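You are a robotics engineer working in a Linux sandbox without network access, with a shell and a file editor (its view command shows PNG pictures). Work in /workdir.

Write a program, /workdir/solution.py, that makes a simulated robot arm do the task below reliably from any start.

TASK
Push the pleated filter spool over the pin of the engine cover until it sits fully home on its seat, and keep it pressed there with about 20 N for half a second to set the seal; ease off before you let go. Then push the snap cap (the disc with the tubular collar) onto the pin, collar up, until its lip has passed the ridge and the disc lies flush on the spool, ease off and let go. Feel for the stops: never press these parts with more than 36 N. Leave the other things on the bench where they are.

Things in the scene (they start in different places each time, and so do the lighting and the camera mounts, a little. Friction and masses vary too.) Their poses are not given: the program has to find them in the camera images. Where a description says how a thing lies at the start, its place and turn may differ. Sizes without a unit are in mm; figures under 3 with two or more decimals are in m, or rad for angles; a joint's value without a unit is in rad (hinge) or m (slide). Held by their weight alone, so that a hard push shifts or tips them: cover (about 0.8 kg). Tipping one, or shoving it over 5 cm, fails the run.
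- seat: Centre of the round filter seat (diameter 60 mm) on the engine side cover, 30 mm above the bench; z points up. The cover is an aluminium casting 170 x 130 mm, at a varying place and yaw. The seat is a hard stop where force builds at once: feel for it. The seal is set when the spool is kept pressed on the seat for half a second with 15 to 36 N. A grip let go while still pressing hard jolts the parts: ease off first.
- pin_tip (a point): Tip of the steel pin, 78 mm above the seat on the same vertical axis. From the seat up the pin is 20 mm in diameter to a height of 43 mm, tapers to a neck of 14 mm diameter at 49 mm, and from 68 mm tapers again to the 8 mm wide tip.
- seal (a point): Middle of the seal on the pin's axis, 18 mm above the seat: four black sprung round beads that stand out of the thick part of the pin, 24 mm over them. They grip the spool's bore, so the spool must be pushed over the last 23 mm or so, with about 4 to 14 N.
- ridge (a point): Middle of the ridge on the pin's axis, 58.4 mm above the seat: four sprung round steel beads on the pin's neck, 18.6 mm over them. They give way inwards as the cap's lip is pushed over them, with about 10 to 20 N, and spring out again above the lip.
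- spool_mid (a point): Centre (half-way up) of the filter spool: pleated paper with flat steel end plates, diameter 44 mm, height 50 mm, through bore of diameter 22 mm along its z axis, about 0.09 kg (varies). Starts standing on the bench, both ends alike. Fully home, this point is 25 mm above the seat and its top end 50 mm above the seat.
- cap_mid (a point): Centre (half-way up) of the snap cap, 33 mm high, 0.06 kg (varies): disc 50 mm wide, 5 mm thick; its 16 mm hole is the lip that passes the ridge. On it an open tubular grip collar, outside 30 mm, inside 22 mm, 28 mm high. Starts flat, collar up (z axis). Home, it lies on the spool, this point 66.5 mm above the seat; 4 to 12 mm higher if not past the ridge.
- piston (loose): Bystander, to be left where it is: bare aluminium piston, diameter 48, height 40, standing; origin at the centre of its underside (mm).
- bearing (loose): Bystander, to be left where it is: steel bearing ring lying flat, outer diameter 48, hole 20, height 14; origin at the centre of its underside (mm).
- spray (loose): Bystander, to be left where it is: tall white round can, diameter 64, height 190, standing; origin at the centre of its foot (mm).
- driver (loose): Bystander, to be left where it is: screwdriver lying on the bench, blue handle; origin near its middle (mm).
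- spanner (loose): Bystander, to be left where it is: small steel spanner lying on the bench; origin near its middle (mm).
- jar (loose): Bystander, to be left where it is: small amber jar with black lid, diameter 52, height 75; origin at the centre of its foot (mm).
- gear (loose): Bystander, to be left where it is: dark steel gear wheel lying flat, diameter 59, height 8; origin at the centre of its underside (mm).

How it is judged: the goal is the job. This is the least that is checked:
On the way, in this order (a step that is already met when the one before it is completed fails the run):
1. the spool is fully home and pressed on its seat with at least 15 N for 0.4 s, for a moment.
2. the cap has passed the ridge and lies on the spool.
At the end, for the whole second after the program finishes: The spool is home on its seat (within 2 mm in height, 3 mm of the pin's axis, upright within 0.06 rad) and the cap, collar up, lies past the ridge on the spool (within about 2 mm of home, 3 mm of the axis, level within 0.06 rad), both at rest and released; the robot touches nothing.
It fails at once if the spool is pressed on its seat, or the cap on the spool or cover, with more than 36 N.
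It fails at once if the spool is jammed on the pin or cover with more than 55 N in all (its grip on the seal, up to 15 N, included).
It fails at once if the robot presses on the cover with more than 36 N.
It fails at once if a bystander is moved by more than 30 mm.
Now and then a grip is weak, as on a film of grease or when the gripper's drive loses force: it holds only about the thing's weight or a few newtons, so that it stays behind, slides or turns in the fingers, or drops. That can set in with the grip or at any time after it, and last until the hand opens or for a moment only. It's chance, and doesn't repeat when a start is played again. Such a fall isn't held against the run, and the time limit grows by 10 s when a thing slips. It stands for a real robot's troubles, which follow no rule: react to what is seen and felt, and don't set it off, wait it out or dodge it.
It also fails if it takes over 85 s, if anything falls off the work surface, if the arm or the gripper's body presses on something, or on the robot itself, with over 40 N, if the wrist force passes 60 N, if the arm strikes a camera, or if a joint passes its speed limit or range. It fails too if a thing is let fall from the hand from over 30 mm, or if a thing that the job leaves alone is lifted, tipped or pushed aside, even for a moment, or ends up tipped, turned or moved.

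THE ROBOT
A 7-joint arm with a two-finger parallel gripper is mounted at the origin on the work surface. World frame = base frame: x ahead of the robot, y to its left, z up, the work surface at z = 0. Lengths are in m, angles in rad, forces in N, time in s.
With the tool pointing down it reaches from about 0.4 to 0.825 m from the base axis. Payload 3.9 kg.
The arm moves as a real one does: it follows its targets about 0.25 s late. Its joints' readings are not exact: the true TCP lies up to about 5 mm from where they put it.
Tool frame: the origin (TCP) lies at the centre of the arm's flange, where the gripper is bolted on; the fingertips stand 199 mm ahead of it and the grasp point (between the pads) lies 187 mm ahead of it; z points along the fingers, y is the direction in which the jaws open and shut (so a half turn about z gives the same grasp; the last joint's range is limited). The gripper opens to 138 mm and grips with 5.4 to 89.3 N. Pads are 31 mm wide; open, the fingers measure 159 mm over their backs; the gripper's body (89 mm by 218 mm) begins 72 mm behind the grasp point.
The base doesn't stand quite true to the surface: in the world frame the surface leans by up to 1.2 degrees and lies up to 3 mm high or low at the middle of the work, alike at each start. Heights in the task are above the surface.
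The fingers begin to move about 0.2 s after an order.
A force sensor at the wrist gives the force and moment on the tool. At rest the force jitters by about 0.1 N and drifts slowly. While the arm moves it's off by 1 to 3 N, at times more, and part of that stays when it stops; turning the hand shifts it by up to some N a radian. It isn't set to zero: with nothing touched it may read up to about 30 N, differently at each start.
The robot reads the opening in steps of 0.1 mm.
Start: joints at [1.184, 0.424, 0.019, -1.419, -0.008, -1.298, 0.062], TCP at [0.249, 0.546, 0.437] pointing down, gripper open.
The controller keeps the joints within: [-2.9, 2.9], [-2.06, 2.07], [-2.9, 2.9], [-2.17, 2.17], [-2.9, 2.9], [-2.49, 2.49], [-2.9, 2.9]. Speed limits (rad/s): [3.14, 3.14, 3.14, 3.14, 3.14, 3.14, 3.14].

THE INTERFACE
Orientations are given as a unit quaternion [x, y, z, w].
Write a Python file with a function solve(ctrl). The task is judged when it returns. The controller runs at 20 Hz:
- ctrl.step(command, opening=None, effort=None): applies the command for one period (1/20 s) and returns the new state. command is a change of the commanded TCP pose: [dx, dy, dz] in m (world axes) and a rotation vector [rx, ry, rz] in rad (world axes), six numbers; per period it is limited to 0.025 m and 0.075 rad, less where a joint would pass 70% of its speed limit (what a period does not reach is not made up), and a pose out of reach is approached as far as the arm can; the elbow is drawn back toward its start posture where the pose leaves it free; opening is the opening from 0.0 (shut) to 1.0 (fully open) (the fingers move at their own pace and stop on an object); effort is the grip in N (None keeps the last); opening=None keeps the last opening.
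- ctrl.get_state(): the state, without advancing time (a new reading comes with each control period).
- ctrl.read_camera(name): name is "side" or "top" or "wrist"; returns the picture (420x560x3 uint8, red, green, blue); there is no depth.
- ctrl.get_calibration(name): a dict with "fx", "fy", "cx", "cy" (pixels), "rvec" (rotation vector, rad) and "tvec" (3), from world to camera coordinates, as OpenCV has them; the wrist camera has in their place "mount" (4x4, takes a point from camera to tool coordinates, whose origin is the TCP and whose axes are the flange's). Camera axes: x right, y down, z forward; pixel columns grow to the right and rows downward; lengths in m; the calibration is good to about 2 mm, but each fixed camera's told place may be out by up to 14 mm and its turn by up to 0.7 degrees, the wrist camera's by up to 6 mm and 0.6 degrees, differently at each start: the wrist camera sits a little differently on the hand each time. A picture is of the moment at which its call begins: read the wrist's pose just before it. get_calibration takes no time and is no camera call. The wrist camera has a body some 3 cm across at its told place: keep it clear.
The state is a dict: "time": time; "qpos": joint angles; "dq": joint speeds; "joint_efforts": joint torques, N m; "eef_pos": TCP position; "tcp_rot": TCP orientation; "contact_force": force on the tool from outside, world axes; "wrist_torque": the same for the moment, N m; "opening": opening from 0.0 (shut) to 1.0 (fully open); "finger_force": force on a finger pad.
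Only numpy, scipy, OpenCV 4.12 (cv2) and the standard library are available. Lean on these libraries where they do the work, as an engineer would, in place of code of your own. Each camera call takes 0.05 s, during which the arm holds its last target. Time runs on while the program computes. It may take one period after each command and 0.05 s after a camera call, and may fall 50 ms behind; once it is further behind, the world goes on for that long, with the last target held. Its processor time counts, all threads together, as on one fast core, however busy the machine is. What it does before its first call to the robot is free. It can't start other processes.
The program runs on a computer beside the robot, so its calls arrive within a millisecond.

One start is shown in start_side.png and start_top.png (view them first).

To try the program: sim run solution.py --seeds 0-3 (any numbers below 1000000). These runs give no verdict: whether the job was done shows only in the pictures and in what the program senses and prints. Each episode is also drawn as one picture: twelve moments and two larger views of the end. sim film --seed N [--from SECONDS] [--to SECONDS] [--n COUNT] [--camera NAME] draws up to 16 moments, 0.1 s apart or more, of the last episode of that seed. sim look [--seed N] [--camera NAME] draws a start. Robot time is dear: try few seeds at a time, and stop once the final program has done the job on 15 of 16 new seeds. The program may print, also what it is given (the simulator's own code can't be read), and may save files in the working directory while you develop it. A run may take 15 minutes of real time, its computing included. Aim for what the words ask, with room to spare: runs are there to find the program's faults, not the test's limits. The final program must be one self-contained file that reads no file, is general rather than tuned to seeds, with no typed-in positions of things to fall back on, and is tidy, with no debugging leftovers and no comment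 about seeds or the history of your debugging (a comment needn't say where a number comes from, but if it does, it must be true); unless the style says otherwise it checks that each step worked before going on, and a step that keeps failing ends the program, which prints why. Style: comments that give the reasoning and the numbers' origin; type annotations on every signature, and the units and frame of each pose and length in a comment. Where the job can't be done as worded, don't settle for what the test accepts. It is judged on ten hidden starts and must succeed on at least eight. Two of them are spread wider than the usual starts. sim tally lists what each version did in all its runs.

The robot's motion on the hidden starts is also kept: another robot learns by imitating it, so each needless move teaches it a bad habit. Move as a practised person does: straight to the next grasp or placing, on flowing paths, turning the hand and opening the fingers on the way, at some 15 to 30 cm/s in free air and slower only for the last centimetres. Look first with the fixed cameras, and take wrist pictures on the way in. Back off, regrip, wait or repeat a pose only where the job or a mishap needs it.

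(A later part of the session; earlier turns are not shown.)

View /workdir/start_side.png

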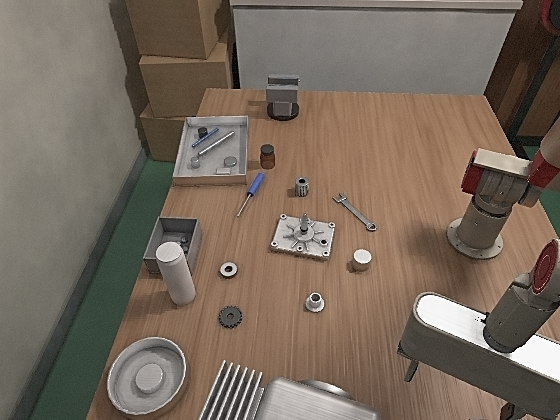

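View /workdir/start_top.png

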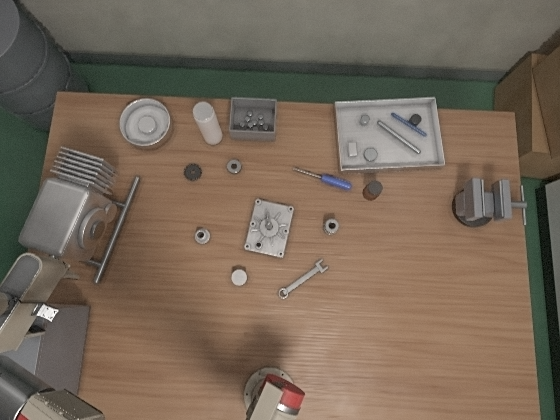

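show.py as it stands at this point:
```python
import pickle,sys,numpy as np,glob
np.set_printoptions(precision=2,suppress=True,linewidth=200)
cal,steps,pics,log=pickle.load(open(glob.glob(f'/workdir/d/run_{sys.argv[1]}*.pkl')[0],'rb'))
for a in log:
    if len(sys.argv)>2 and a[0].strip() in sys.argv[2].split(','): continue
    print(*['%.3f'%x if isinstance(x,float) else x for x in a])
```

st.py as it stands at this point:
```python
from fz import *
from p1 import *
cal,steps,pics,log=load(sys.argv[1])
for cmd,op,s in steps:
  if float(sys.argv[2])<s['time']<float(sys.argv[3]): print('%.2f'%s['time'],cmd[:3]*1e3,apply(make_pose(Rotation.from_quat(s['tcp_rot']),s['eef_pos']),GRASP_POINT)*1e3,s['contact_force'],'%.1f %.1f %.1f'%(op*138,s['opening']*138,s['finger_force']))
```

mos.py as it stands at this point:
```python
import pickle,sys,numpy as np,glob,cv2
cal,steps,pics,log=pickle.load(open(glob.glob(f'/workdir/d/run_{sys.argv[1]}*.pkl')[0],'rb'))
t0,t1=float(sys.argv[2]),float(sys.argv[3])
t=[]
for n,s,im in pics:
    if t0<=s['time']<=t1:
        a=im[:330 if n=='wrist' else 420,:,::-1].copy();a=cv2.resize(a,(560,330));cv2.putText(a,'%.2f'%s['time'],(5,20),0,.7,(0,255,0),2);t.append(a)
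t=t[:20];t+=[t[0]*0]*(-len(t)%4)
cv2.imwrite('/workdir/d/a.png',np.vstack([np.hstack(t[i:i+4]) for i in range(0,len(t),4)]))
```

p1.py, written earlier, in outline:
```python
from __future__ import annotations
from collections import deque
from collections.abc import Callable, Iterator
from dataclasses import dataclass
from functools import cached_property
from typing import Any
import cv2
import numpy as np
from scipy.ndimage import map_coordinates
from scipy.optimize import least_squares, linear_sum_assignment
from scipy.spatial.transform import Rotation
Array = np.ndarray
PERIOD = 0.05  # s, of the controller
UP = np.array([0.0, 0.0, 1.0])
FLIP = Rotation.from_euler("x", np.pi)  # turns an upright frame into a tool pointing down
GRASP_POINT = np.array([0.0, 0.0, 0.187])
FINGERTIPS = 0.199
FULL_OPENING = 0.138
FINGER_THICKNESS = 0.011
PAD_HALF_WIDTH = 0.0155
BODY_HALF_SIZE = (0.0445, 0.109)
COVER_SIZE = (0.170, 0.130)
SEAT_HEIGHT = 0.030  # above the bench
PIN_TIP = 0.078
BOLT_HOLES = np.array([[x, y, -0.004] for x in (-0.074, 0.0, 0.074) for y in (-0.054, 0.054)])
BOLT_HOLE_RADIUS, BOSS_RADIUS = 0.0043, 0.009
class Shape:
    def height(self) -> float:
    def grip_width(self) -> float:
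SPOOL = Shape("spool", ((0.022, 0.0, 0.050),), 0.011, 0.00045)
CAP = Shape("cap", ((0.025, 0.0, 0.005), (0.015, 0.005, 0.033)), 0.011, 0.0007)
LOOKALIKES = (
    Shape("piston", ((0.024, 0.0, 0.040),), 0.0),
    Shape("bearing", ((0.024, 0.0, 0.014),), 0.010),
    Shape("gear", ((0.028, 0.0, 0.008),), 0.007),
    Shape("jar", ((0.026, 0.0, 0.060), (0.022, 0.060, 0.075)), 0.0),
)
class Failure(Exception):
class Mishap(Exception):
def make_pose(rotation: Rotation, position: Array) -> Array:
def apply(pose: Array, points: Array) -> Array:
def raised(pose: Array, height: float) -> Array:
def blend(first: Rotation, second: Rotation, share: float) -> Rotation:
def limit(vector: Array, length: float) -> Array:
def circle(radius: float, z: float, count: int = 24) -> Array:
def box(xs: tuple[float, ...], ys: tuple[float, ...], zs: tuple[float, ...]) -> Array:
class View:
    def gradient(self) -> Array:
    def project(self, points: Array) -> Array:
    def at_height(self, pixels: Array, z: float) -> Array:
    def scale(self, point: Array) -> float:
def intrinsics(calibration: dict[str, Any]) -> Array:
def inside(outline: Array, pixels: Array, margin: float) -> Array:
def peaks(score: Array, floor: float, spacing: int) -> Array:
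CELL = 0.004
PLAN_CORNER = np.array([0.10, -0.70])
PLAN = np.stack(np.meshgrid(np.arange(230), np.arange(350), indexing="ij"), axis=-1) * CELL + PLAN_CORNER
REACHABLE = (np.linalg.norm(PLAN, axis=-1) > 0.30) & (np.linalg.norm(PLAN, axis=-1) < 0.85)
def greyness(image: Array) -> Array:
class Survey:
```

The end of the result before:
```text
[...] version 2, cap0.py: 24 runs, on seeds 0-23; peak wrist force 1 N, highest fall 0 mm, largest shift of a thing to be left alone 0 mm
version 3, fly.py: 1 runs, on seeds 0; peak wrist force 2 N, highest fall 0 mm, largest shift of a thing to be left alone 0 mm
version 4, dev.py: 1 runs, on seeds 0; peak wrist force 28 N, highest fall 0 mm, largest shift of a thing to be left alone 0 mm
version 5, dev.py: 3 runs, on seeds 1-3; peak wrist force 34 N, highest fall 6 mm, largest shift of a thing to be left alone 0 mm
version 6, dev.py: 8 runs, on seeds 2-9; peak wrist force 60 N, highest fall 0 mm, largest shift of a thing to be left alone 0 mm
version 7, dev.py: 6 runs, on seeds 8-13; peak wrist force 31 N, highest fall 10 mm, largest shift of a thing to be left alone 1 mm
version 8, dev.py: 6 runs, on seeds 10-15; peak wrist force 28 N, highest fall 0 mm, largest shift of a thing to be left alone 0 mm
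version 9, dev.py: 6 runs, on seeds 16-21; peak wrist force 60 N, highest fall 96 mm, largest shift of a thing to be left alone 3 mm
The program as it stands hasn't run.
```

```bash
cd /workdir; sed -n 280,378p p2.py; python3 show.py 55838094 P,E
```

View /workdir/pics/film_57_20.png

```text
            glide = Glide(arm, target, self.upright(), rise=0.045 * (arm.goal[2] < tip + 0.02),
                          over=tip + min(0.09, distance), fall=0.055)
        marks = Marks(0.38, 0.27, 0.16, 0.085, 0.035)
        bench = np.diag([0.0, 0.0, self.foot_error**-2]), self.foot.copy()
        sightings: deque[tuple[Array, Array]] = deque(maxlen=2)  # the two nearest: information and foot
        for left in glide:
            if not marks.passed(left):
                continue
            view = self.look()
            if not eye.calibrated and abs(view.gap - OPEN_GAP) < 0.001:
                eye.calibrate(view)
            if part is SPOOL_PART:
                eye.track_cover(view)
            seen, support = fit_part(view, shape, make_pose(eye.lean, self.foot), 0.010, 0.020 if sightings else 0.040, 0.003)
            dbg("pick", arm.time, left, support, seen[:3, 3] * 1e3, eye.cover[:3, 3] * 1e3, eye.lean.as_rotvec(degrees=True))
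            if support > 0.5:  # motion blur takes a true fit down to about this
                # A picture gives the range to about 1 %, and the place across its line of sight
                # the better, the nearer the part is to the fingertips that calibrated the camera.
                ray = apply(seen, UP * shape.height) - view.pose[:3, 3]
                along = np.outer(ray, ray) / (ray @ ray)
                across = 0.0003 + 0.007 * np.linalg.norm(seen[:3, 3] - arm.hand)
                weight = (np.eye(3) - along) / across**2 + along / (0.012**2 * (ray @ ray) + across**2)
                sightings.append((weight, seen[:3, 3]))
                clues = [bench, *sightings]
                self.foot = np.linalg.solve(sum(w for w, _ in clues), sum(w @ foot for w, foot in clues))
                glide.target, glide.rotation = self.foot + eye.lean.apply(UP * part.grip_height), self.upright()
            elif left < 0.06 and not sightings:
                arm.halt()
                raise Mishap(f"the {shape.name} isn't where it was seen")
        if not eye.calibrated:
            raise Failure("the wrist camera can't make out the fingers")
        self.foot_error = 0.0005
        arm.step(glide.target)

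    def close(self, part: Part, foot: Array) -> None:
        """Grip the part that stands at this world point (m), once the hand is there."""
        arm, shape = self.arm, part.shape
        arm.settle()  # the last 5 mm are made up in the 0.2 s that the fingers take to start
        # Not ordered shut, the fingers stay off the pin if the part drops out over it.
        arm.opening = shape.grip_width - 0.008
        arm.until(lambda: arm.squeeze > 1.0, 0.8)
        self.zero, arm.running_free = np.mean(list(arm.forces)[-6:-2], axis=0), False
        firm = arm.until(lambda: not arm.weak, 0.25)
        self.held = np.linalg.inv(arm.tool) @ make_pose(self.eye.lean, foot)
        self.held[1, 3] = 0.0  # the jaws centre it
        dbg("grip", arm.time, arm.gap, arm.squeeze, (arm.hand - arm.goal) * 1e3, self.held[:3, 3] * 1e3, "plane", apply(np.linalg.inv(self.eye.cover), foot)[2] * 1e3 + 30)
        if not firm or abs(arm.gap - shape.grip_width) > 0.004:
            raise Mishap(f"no firm grip on the {shape.name}")
        if not self.on_pin or self.rims is None:
            self.rims = None
            self.watch_grip(part, self.look())

    def feel_grip(self, part: Part) -> None:
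        """Raise a Mishap if the part has left the fingers."""
        if self.arm.gap < part.shape.grip_width - 0.004:
            self.arm.halt()
            raise Mishap(f"the {part.shape.name} slipped out of the fingers")

    def watch_grip(self, part: Part, view: WristView) -> bool:
        """Follow the part's place in the fingers; True if it has slipped since it was last seen."""
        if self.rims is None:
            self.rims = learn_rims(view, part.shape, view.tool @ self.held)
            return False
        seen, support = fit_part(view, part.shape, view.tool @ self.held, 0.024, 0.005, 0.1, self.rims)
        now = np.linalg.inv(view.tool) @ seen
        turned = float(np.arctan2(-now[0, 2], -now[2, 2]))
        # Weight and push both make it slide along the fingers. The picture tells that to 0.4 mm
        # across its line of sight, but a change of light puts the range out by some 2.5 mm.
        top = UP * part.shape.height
        change, sight = apply(now, top) - apply(self.held, top), apply(now, top) - self.eye.mount[:3, 3]
        along = np.outer(sight, sight) / (sight @ sight)
        weight = ((np.eye(3) - along) / 0.0004**2 + along / 0.0025**2)[2]
        slide = weight @ (change * (1, 0, 1)) / weight[2]  # the pads leave it no play along y
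        dbg("inhand", self.arm.time, support, now[:3, 3] * 1e3, np.degrees(now[:2, 2]), np.array([slide * 1e3]))
        if support < 0.5:
            return False
        if not self.on_pin and abs(turned - self.turned) > 0.08:  # rad, twice the fit's noise
            self.held, self.turned = now, turned
            self.held[1, 3] = 0.0
            return True
        if abs(slide) > 0.003:
            self.held[2, 3] += slide
        return bool(abs(slide) > 0.003)

    def let_go(self, part: Part) -> None:
        arm = self.arm
        arm.opening, self.turned = OPEN_GAP, 0.0
        if not arm.until(lambda: arm.gap > part.shape.grip_width + 0.003, 1.5):
            raise Failure("the fingers don't open")

    # ------------------------------------------------------------ carrying

    def carry(self, part: Part) -> None:
        """Take the part from the bench to just above the pin, finding the pin exactly on the way."""
        arm, eye = self.arm, self.eye
        hover, bench_yaw = PIN_TIP + 0.014, self.yaw
        self.choose_yaw(eye.cover[:3, 3], on_bench=False)
        target = self.hand_for(self.on_axis(hover))
        glide = Glide(arm, target, self.upright(), rise=0.03, over=target[2] + 0.04, fall=0.005, end_speed=0.05)
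pick 1.500 0.370 0.000 [548.74 144.68   0.  ] [500.  16.  30.] [0. 0. 0.]
pick 1.900 0.266 0.000 [548.74 144.68   0.  ] [500.  16.  30.] [0. 0. 0.]
pick 2.350 0.149 0.805 [552.17 155.94  -5.19] [500.  16.  30.] [0. 0. 0.]
pick 2.650 0.077 0.915 [551.83 157.79  -1.49] [500.  16.  30.] [0. 0. 0.]
pick 2.900 0.034 0.846 [552.05 157.92  -1.84] [500.  16.  30.] [0. 0. 0.]
grip 3.900 0.044 35.048 [0.55 1.   0.31] [ -0.98   0.   222.3 ] plane -1.683
inhand 4.300 0.976 [ -0.78  -0.24 222.26] [0.07 0.64] [0.05]
carry 4.300 0.214 False [500.  16.  30.] [0. 0. 0.]
inhand 4.800 0.892 [ -0.31   0.01 221.92] [-0.36  0.35] [-0.09]
carry 4.800 0.131 False [500.  16.  30.] [0. 0. 0.]
inhand 5.150 0.771 [ -0.9    0.71 222.4 ] [ 0.4  -0.49] [0.52]
carry 5.150 0.073 False [500.  16.  30.] [0. 0. 0.]
inhand 5.250 0.458 [  4.65  -3.48 249.49] [-1.29  1.98] [37.08]
carry 5.250 0.057 False [500.  16.  30.] [0. 0. 0.]
search 5.850 [518.08  63.36   0.  ] 0.438 [499.69  83.74 -14.56] -14.558
search 7.050 [358.08 -96.64   0.  ] 0.000 [358.08 -96.64   0.  ] 0.000
search 7.050 [358.08 -16.64   0.  ] 0.000 [358.08 -16.64   0.  ] 0.000
search 7.050 [358.08  63.36   0.  ] 0.000 [358.08  63.36   0.  ] 0.000
search 7.050 [358.08 143.36   0.  ] 0.505 [329.31 141.63  27.76] 27.759
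search 7.050 [358.08 223.36   0.  ] 0.266 [343.68 173.32  -6.07] -6.070
search 7.050 [438.08 -96.64   0.  ] 0.000 [438.08 -96.64   0.  ] 0.000
search 7.050 [438.08 -16.64   0.  ] 0.464 [498.3  -16.35  -6.57] -6.570
search 7.050 [438.08  63.36   0.  ] 0.400 [495.    72.18 -14.75] -14.746
search 7.050 [438.08 143.36   0.  ] 0.306 [454.95  82.56  22.2 ] 22.200
search 7.050 [438.08 223.36   0.  ] 0.119 [445.67 184.54  12.78] 12.784
search 7.050 [518.08 -96.64   0.  ] 0.000 [518.08 -96.64   0.  ] 0.000
search 7.050 [518.08 -16.64   0.  ] 0.376 [500.49  33.87   3.93] 3.930
search 7.050 [518.08  63.36   0.  ] 0.298 [469.85  71.06  14.27] 14.268
search 7.050 [518.08 143.36   0.  ] 0.400 [515.08  84.9  -14.48] -14.483
search 7.050 [518.08 223.36   0.  ] 0.120 [506.4  200.8    0.55] 0.547
search 7.050 [598.08 -96.64   0.  ] 0.304 [563.69 -54.36  12.57] 12.568
search 7.050 [598.08 -16.64   0.  ] 0.324 [573.   -17.83 -19.58] -19.580
search 7.050 [598.08  63.36   0.  ] 0.745 [603.95  88.39 -11.25] -11.248
search 7.050 [598.08 143.36   0.  ] 0.755 [603.96  88.43 -11.18] -11.180
search 7.050 [598.08 223.36   0.  ] 0.121 [616.06 170.46  -1.59] -1.593
search 7.050 [678.08 -96.64   0.  ] 0.327 [ 713.   -126.41    4.45] 4.455
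search 7.050 [678.08 -16.64   0.  ] 0.385 [709.38 -64.02  -3.41] -3.408
search 7.050 [678.08  63.36   0.  ] 0.156 [642.61  89.6   17.29] 17.287
search 7.050 [678.08 143.36   0.  ] 0.500 [636.89 129.78 -10.97] -10.968
search 7.050 [678.08 223.36   0.  ] 0.000 [678.08 223.36   0.  ] 0.000
pick 7.208 0.293 0.804 [603.3   88.25 -10.03] [498.84  31.34  30.38] [-0.89  0.11  0.  ]
pick 7.408 0.262 0.782 [604.11  87.23 -13.08] [498.7   31.32  30.27] [-0.97  0.08  0.  ]
pick 7.808 0.158 0.639 [602.26  85.72 -16.69] [499.24  31.38  30.86] [-1.02  0.12  0.  ]
pick 8.108 0.085 0.563 [601.05  83.44 -20.71] [499.24  31.38  30.86] [-1.02  0.12  0.  ]
pick 8.408 0.033 0.394 [600.56  82.52 -14.27] [499.24  31.38  30.86] [-1.02  0.12  0.  ]
```

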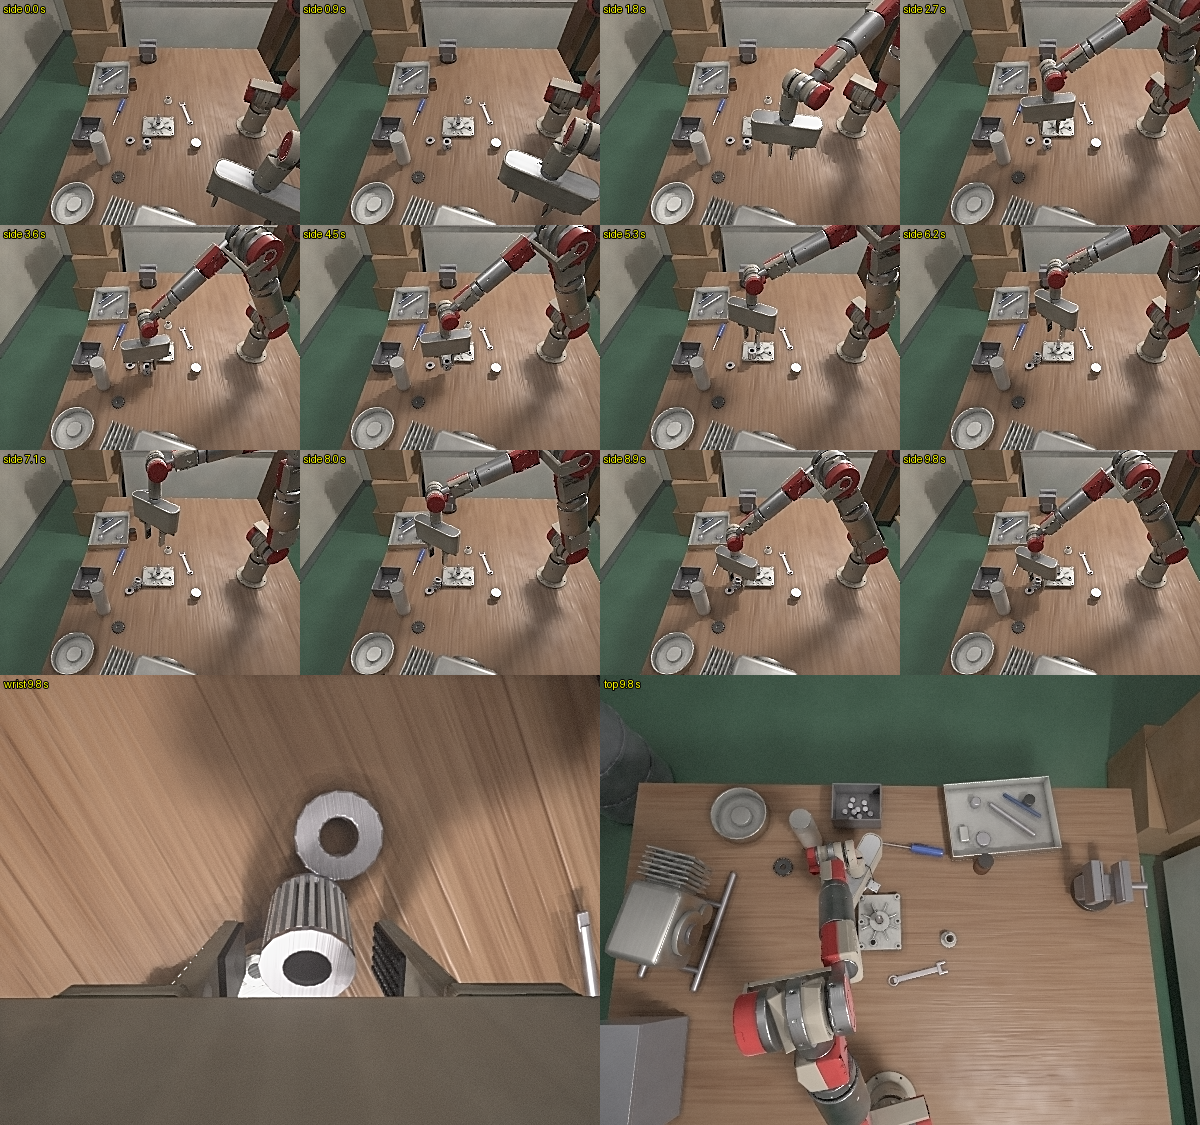

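```bash
cd /workdir; python3 st.py 55838094 8.3 10; python3 mos.py 55838094 1 7.1
```

View /workdir/d/a.png

```bash
cd /workdir; python3 -c "
import cv2,numpy as np
ims=[cv2.imread(f'pics/film_57_{s}.png')[675:] for s in (16,17,18,21)]
cv2.imwrite('d/b.png',np.vstack(ims))"
```

View /workdir/d/b.png

```text
8.31 [-0.11 -0.16 -8.79] [607.56  88.52 130.01] [15.01 -3.68  4.29] 68.0 68.0 0.0
8.36 [-0.09 -0.12 -8.02] [608.88  88.63 117.79] [15.59 -2.15  3.43] 68.0 68.0 0.0
8.41 [-0.08 -0.08 -7.28] [609.4   88.66 106.15] [15.45 -2.9   2.85] 68.0 68.0 0.0
8.51 [ -0.09  -0.1  -12.41] [609.82  88.47  85.99] [15.62 -3.6   1.35] 68.0 68.0 0.0
8.56 [-0.06 -0.03 -5.16] [609.57  88.32  77.89] [15.03 -3.17  1.8 ] 68.0 68.0 0.0
8.61 [-0.06 -0.03 -4.48] [609.27  88.12  70.53] [15.27 -3.2   2.72] 68.0 68.0 0.0
8.66 [-0.06 -0.02 -3.79] [609.03  87.97  62.85] [15.62 -2.43  2.31] 68.0 68.0 0.0
8.71 [-0.06 -0.02 -3.09] [608.5   87.79  55.59] [15.8  -3.37  2.16] 68.0 68.0 0.0
8.76 [-0.07 -0.02 -2.37] [607.37  87.47  48.92] [14.85 -3.65  3.07] 68.0 68.0 0.0
8.81 [-0.07 -0.02 -1.62] [606.16  87.1   42.99] [14.55 -3.78  2.36] 68.0 68.0 0.0
8.86 [-0.07 -0.02 -0.25] [605.11  86.8   38.02] [14.37 -3.5   3.13] 68.0 68.0 0.0
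8.91 [-0.08 -0.02  0.01] [604.4   86.55  34.12] [15.37 -2.31 16.17] 68.0 68.0 8.9
8.96 [-0.08 -0.01  0.06] [604.57  86.51  33.97] [13.1  -2.12 20.94] 68.0 68.0 8.7
9.01 [-0.12 -0.02 -0.06] [604.63  86.61  33.65] [12.27 -2.13 31.47] 68.0 68.0 14.4
9.06 [-0.16 -0.03 -0.2 ] [604.65  86.67  33.57] [11.53 -2.54 34.89] 68.0 68.0 15.9
9.11 [-0.18 -0.04 -0.36] [604.7   86.88  33.5 ] [11.2  -2.45 37.39] 68.0 68.1 17.1
9.16 [-0.2  -0.06 -0.49] [604.73  87.06  33.46] [10.72 -2.84 39.27] 68.0 68.1 18.1
9.21 [-0.21 -0.08 -0.58] [604.74  87.11  33.43] [10.4  -2.59 41.  ] 68.0 68.1 19.0
9.26 [-0.21 -0.08 -0.64] [604.73  87.12  33.38] [ 9.98 -2.39 42.84] 68.0 68.1 20.0
9.31 [-0.2  -0.08 -0.67] [604.74  87.11  33.35] [ 9.72 -2.16 45.3 ] 68.0 68.1 21.1
9.36 [-0.2  -0.08 -0.68] [604.74  87.12  33.33] [ 9.61 -2.23 47.49] 68.0 68.1 22.1
9.41 [-0.2  -0.08 -0.69] [604.74  87.11  33.31] [ 9.45 -1.87 49.45] 68.0 68.1 23.0
9.46 [-0.2  -0.07 -0.69] [604.73  87.13  33.33] [ 9.57 -1.77 50.39] 68.0 68.1 23.6
9.51 [-0.19 -0.08 -0.69] [604.71  87.18  33.38] [ 9.59 -2.03 50.92] 68.0 68.1 23.8
9.56 [-0.19 -0.08 -0.69] [604.73  87.26  33.32] [ 9.02 -1.78 54.36] 68.0 68.1 25.5
9.61 [-0.19 -0.09 -0.68] [604.71  87.01  33.29] [ 8.   -1.26 56.03] 68.0 68.1 26.4
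9.66 [-0.19 -0.06 -0.68] [604.76  87.09  33.24] [ 6.59 -1.31 57.74] 68.0 68.1 27.4
9.71 [-0.2  -0.07 -0.68] [604.79  87.16  33.2 ] [ 6.05 -1.17 59.99] 68.0 68.1 28.4
9.76 [-0.2  -0.08 -0.67] [604.82  87.14  33.16] [ 5.14 -0.9  62.04] 68.0 68.1 29.4
```

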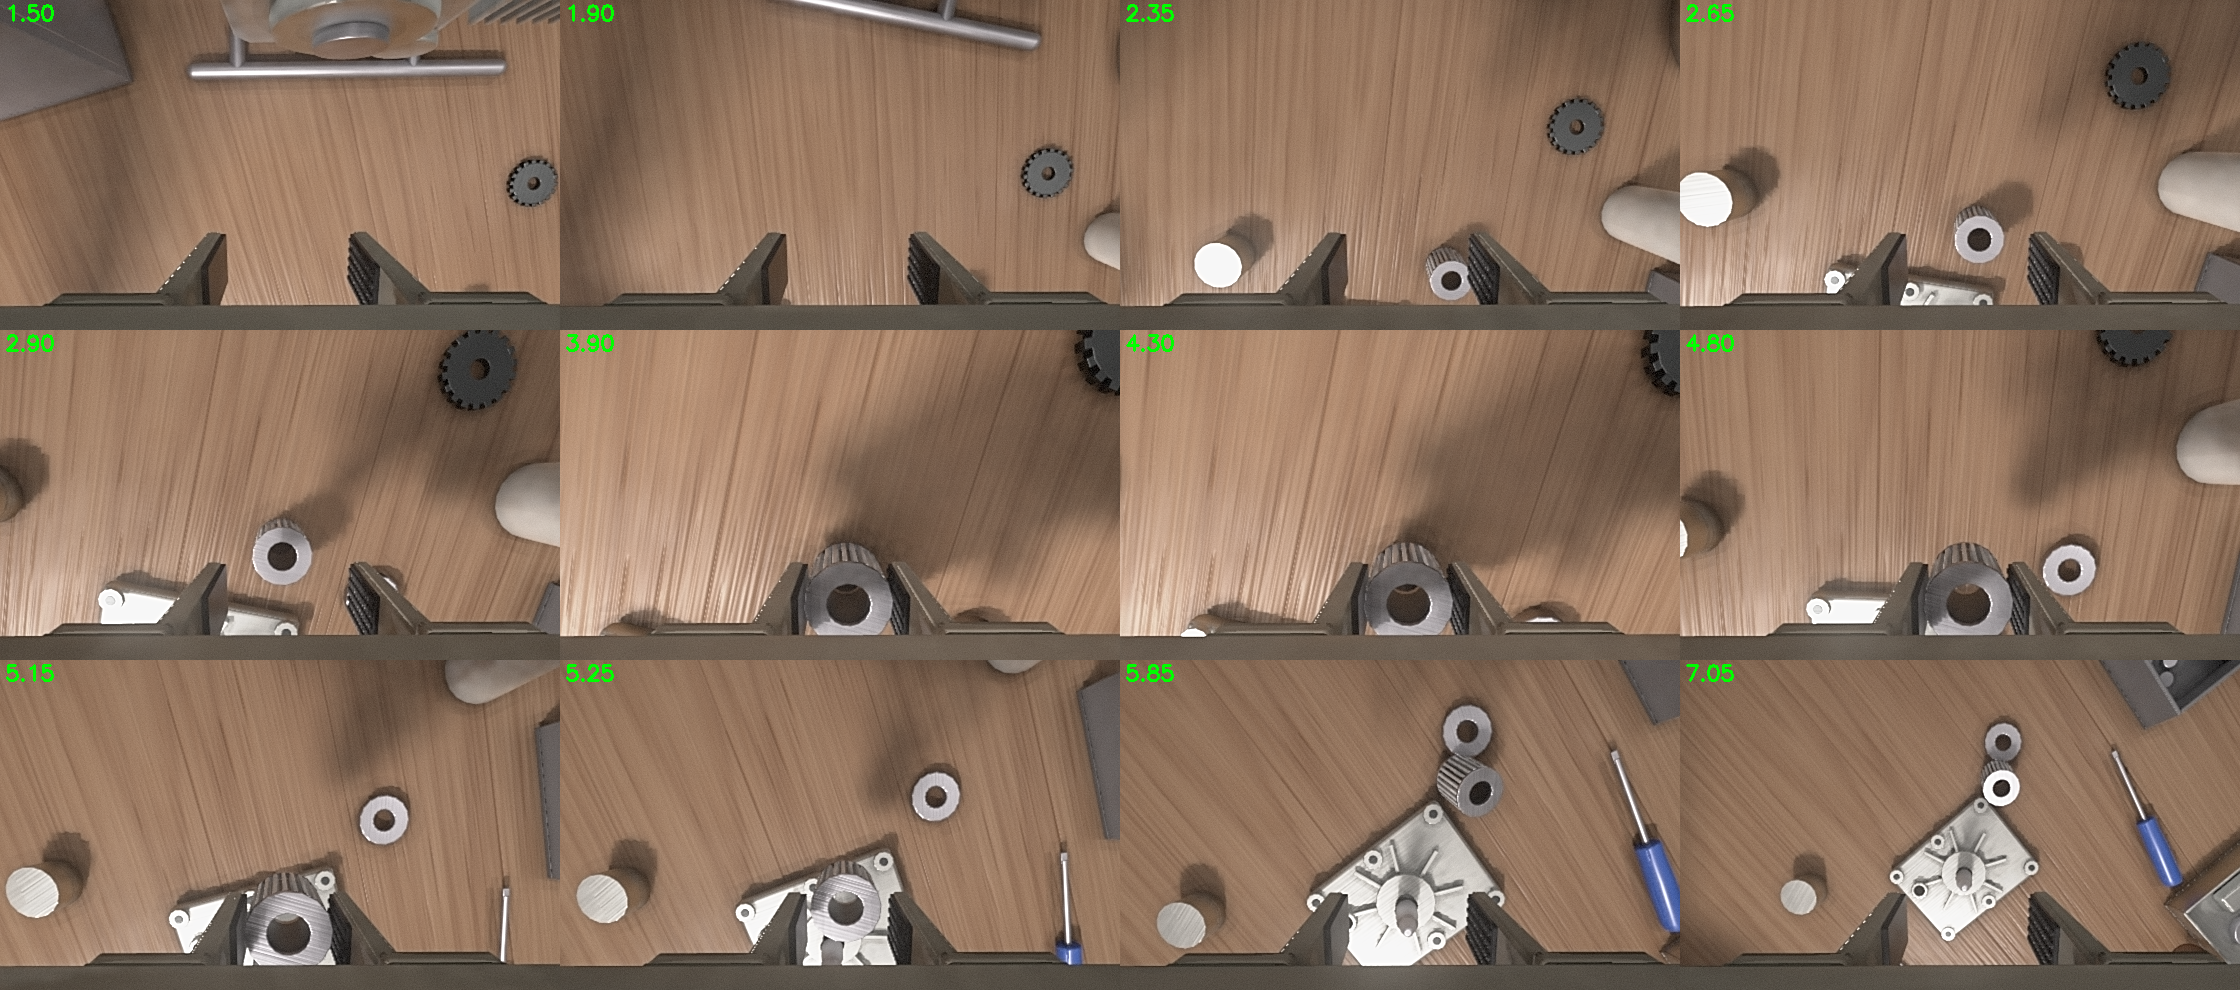

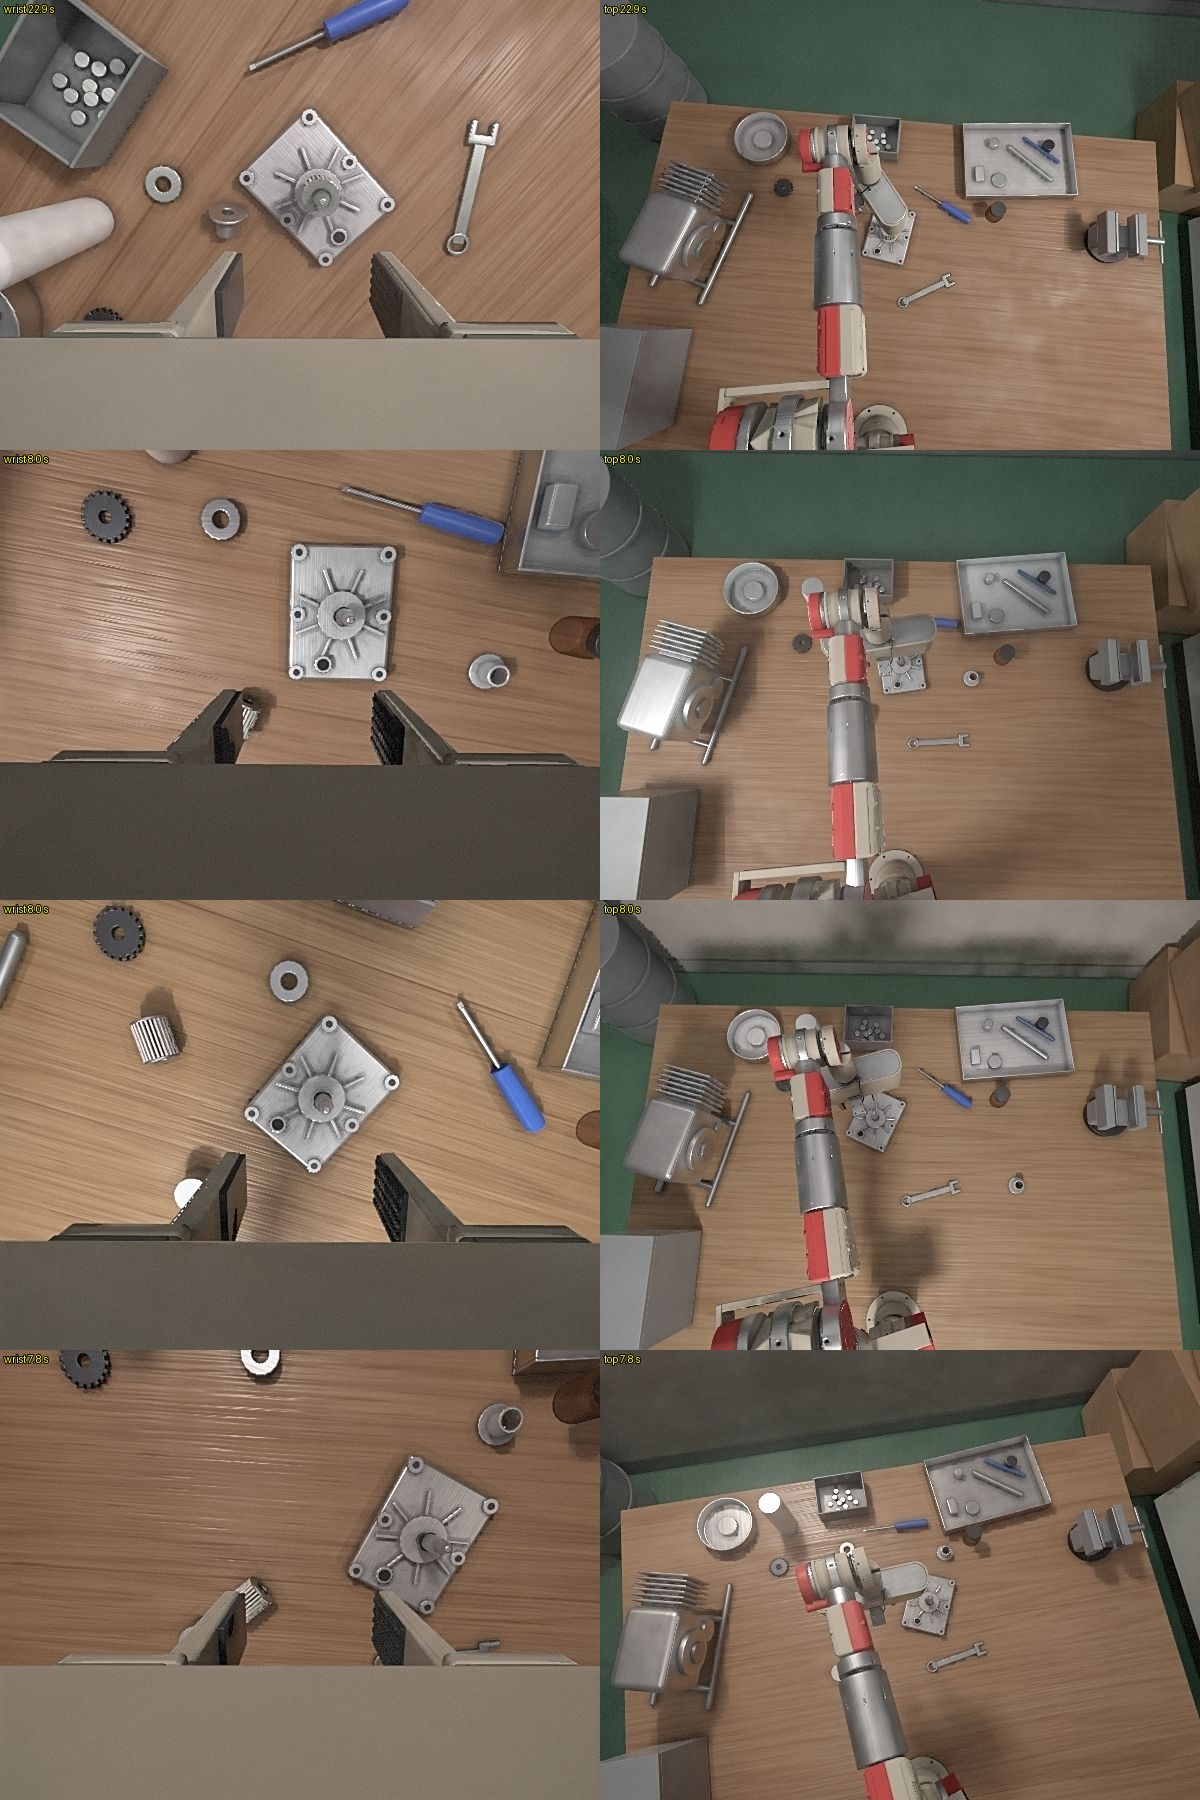

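```bash
cd /workdir; cat fz.py | head -30; cat > g1.py <<'E'
from fz import *
from p1 import *
import glob,pickle
np.set_printoptions(precision=3,suppress=True,linewidth=200)
cal,steps,pics,log=load('55838094')
M=np.array(cal['wrist']['mount']);print(M,intrinsics(cal['wrist']))
K=intrinsics(cal['wrist'])
for shape,gh in((SPOOL,.035),(CAP,.021)):
  for h in (.092,.11):
    out=[]
    for yaw in range(0,180,6):
        R=Rotation.from_euler('z',yaw,degrees=True)*FLIP
        tool=make_pose(R,UP*(h+gh+.187))
        v=WristView(np.zeros((420,560,3),np.uint8),K,tool@M,tool,shape.grip_width)
        ok=v.unhidden(BOLT_HOLES)
        body=np.vstack([circle(r,z+h) for r,a,b in shape.tiers for z in (a,b)])
        ok&=~inside(v.project(body),v.project(BOLT_HOLES),6)
        out.append(ok.sum())
    print(shape.name,h,*out)
# free-motion force change
for f in sorted(glob.glob('d/run_*.pkl'),key=lambda f:__import__('os').path.getmtime(f))[-18:]:
    cal,steps,pics,log=pickle.load(open(f,'rb'))
    F=np.array([s[2]['contact_force'] for s in steps]);z=np.array([s[2]['eef_pos'][2] for s in steps]);T=np.array([s[2]['time'] for s in steps])
    busy=np.zeros(len(T),bool)
    for a in log:
        if a[0] in'PE': busy|=(T>a[1]-.1)&(T<a[1]+1.2)
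    d=F[7:]-F[:-7];m=~busy[7:]
    print(f,np.linalg.norm(d[m],axis=1).max().round(1),d[m,2].max().round(1))
E
python3 g1.py
```

```text
import pickle,sys,numpy as np,glob,cv2
np.set_printoptions(precision=2,suppress=True,linewidth=200)
def load(tag): return pickle.load(open(glob.glob(f'/workdir/d/run_{tag}*.pkl')[0],'rb'))
if __name__=='__main__':
  for tag,t0,t1 in (('5786',8.3,11.2),('5588',11,13.9),('5534',10.4,13.2)):
    cal,steps,pics,log=load(tag);c=np.cumsum([s[0][:3] for s in steps],0);ref=None
    print(tag)
    for i,(cmd,op,s) in enumerate(steps):
        if t0<s['time']<t1 and i%2==0:
            if ref is None: ref=(c[i],s)
            r=ref[1];print('%.2f'%s['time'],(c[i]-ref[0])*1e3,(s['eef_pos']-r['eef_pos'])*1e3,s['contact_force']-r['contact_force'],(s['joint_efforts']-r['joint_efforts'])[[0,1,3,5]],(s['qpos']-r['qpos'])[[0,1,2,3,5]]*1e3)
[[ 0.001 -0.974 -0.226  0.064]
 [ 1.     0.001  0.    -0.005]
 [-0.    -0.226  0.974  0.02 ]
 [ 0.     0.     0.     1.   ]] [[329.932   0.    278.774]
 [  0.    329.932 212.277]
 [  0.      0.      1.   ]]
spool 0.092 4 4 4 5 4 4 4 4 4 4 4 4 4 4 3 4 4 4 4 4 4 4 4 4 4 4 3 4 4 4
spool 0.11 4 4 4 5 5 4 4 4 4 4 4 4 4 4 3 4 4 4 4 4 4 4 4 4 4 4 4 4 4 4
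cap 0.092 4 4 5 5 4 4 4 4 4 4 4 4 4 4 5 5 4 4 4 4 4 4 4 4 4 5 5 5 4 4
cap 0.11 4 4 5 5 4 4 4 4 4 4 4 4 4 4 5 5 4 4 4 4 4 4 4 4 4 5 5 5 4 4
d/run_57803445.pkl 6.4 4.1
d/run_54910989.pkl 8.0 6.9
d/run_56451802.pkl 9.7 8.5
d/run_55607936.pkl 8.8 8.5
d/run_55015345.pkl 9.5 7.3
d/run_55710078.pkl 10.7 7.0
d/run_55026049.pkl 5.8 3.0
d/run_54979460.pkl 7.2 5.4
d/run_55838094.pkl 38.1 37.9
d/run_58758329.pkl 14.0 3.3
d/run_56650129.pkl 11.5 9.6
d/run_58891456.pkl 11.0 8.4
```

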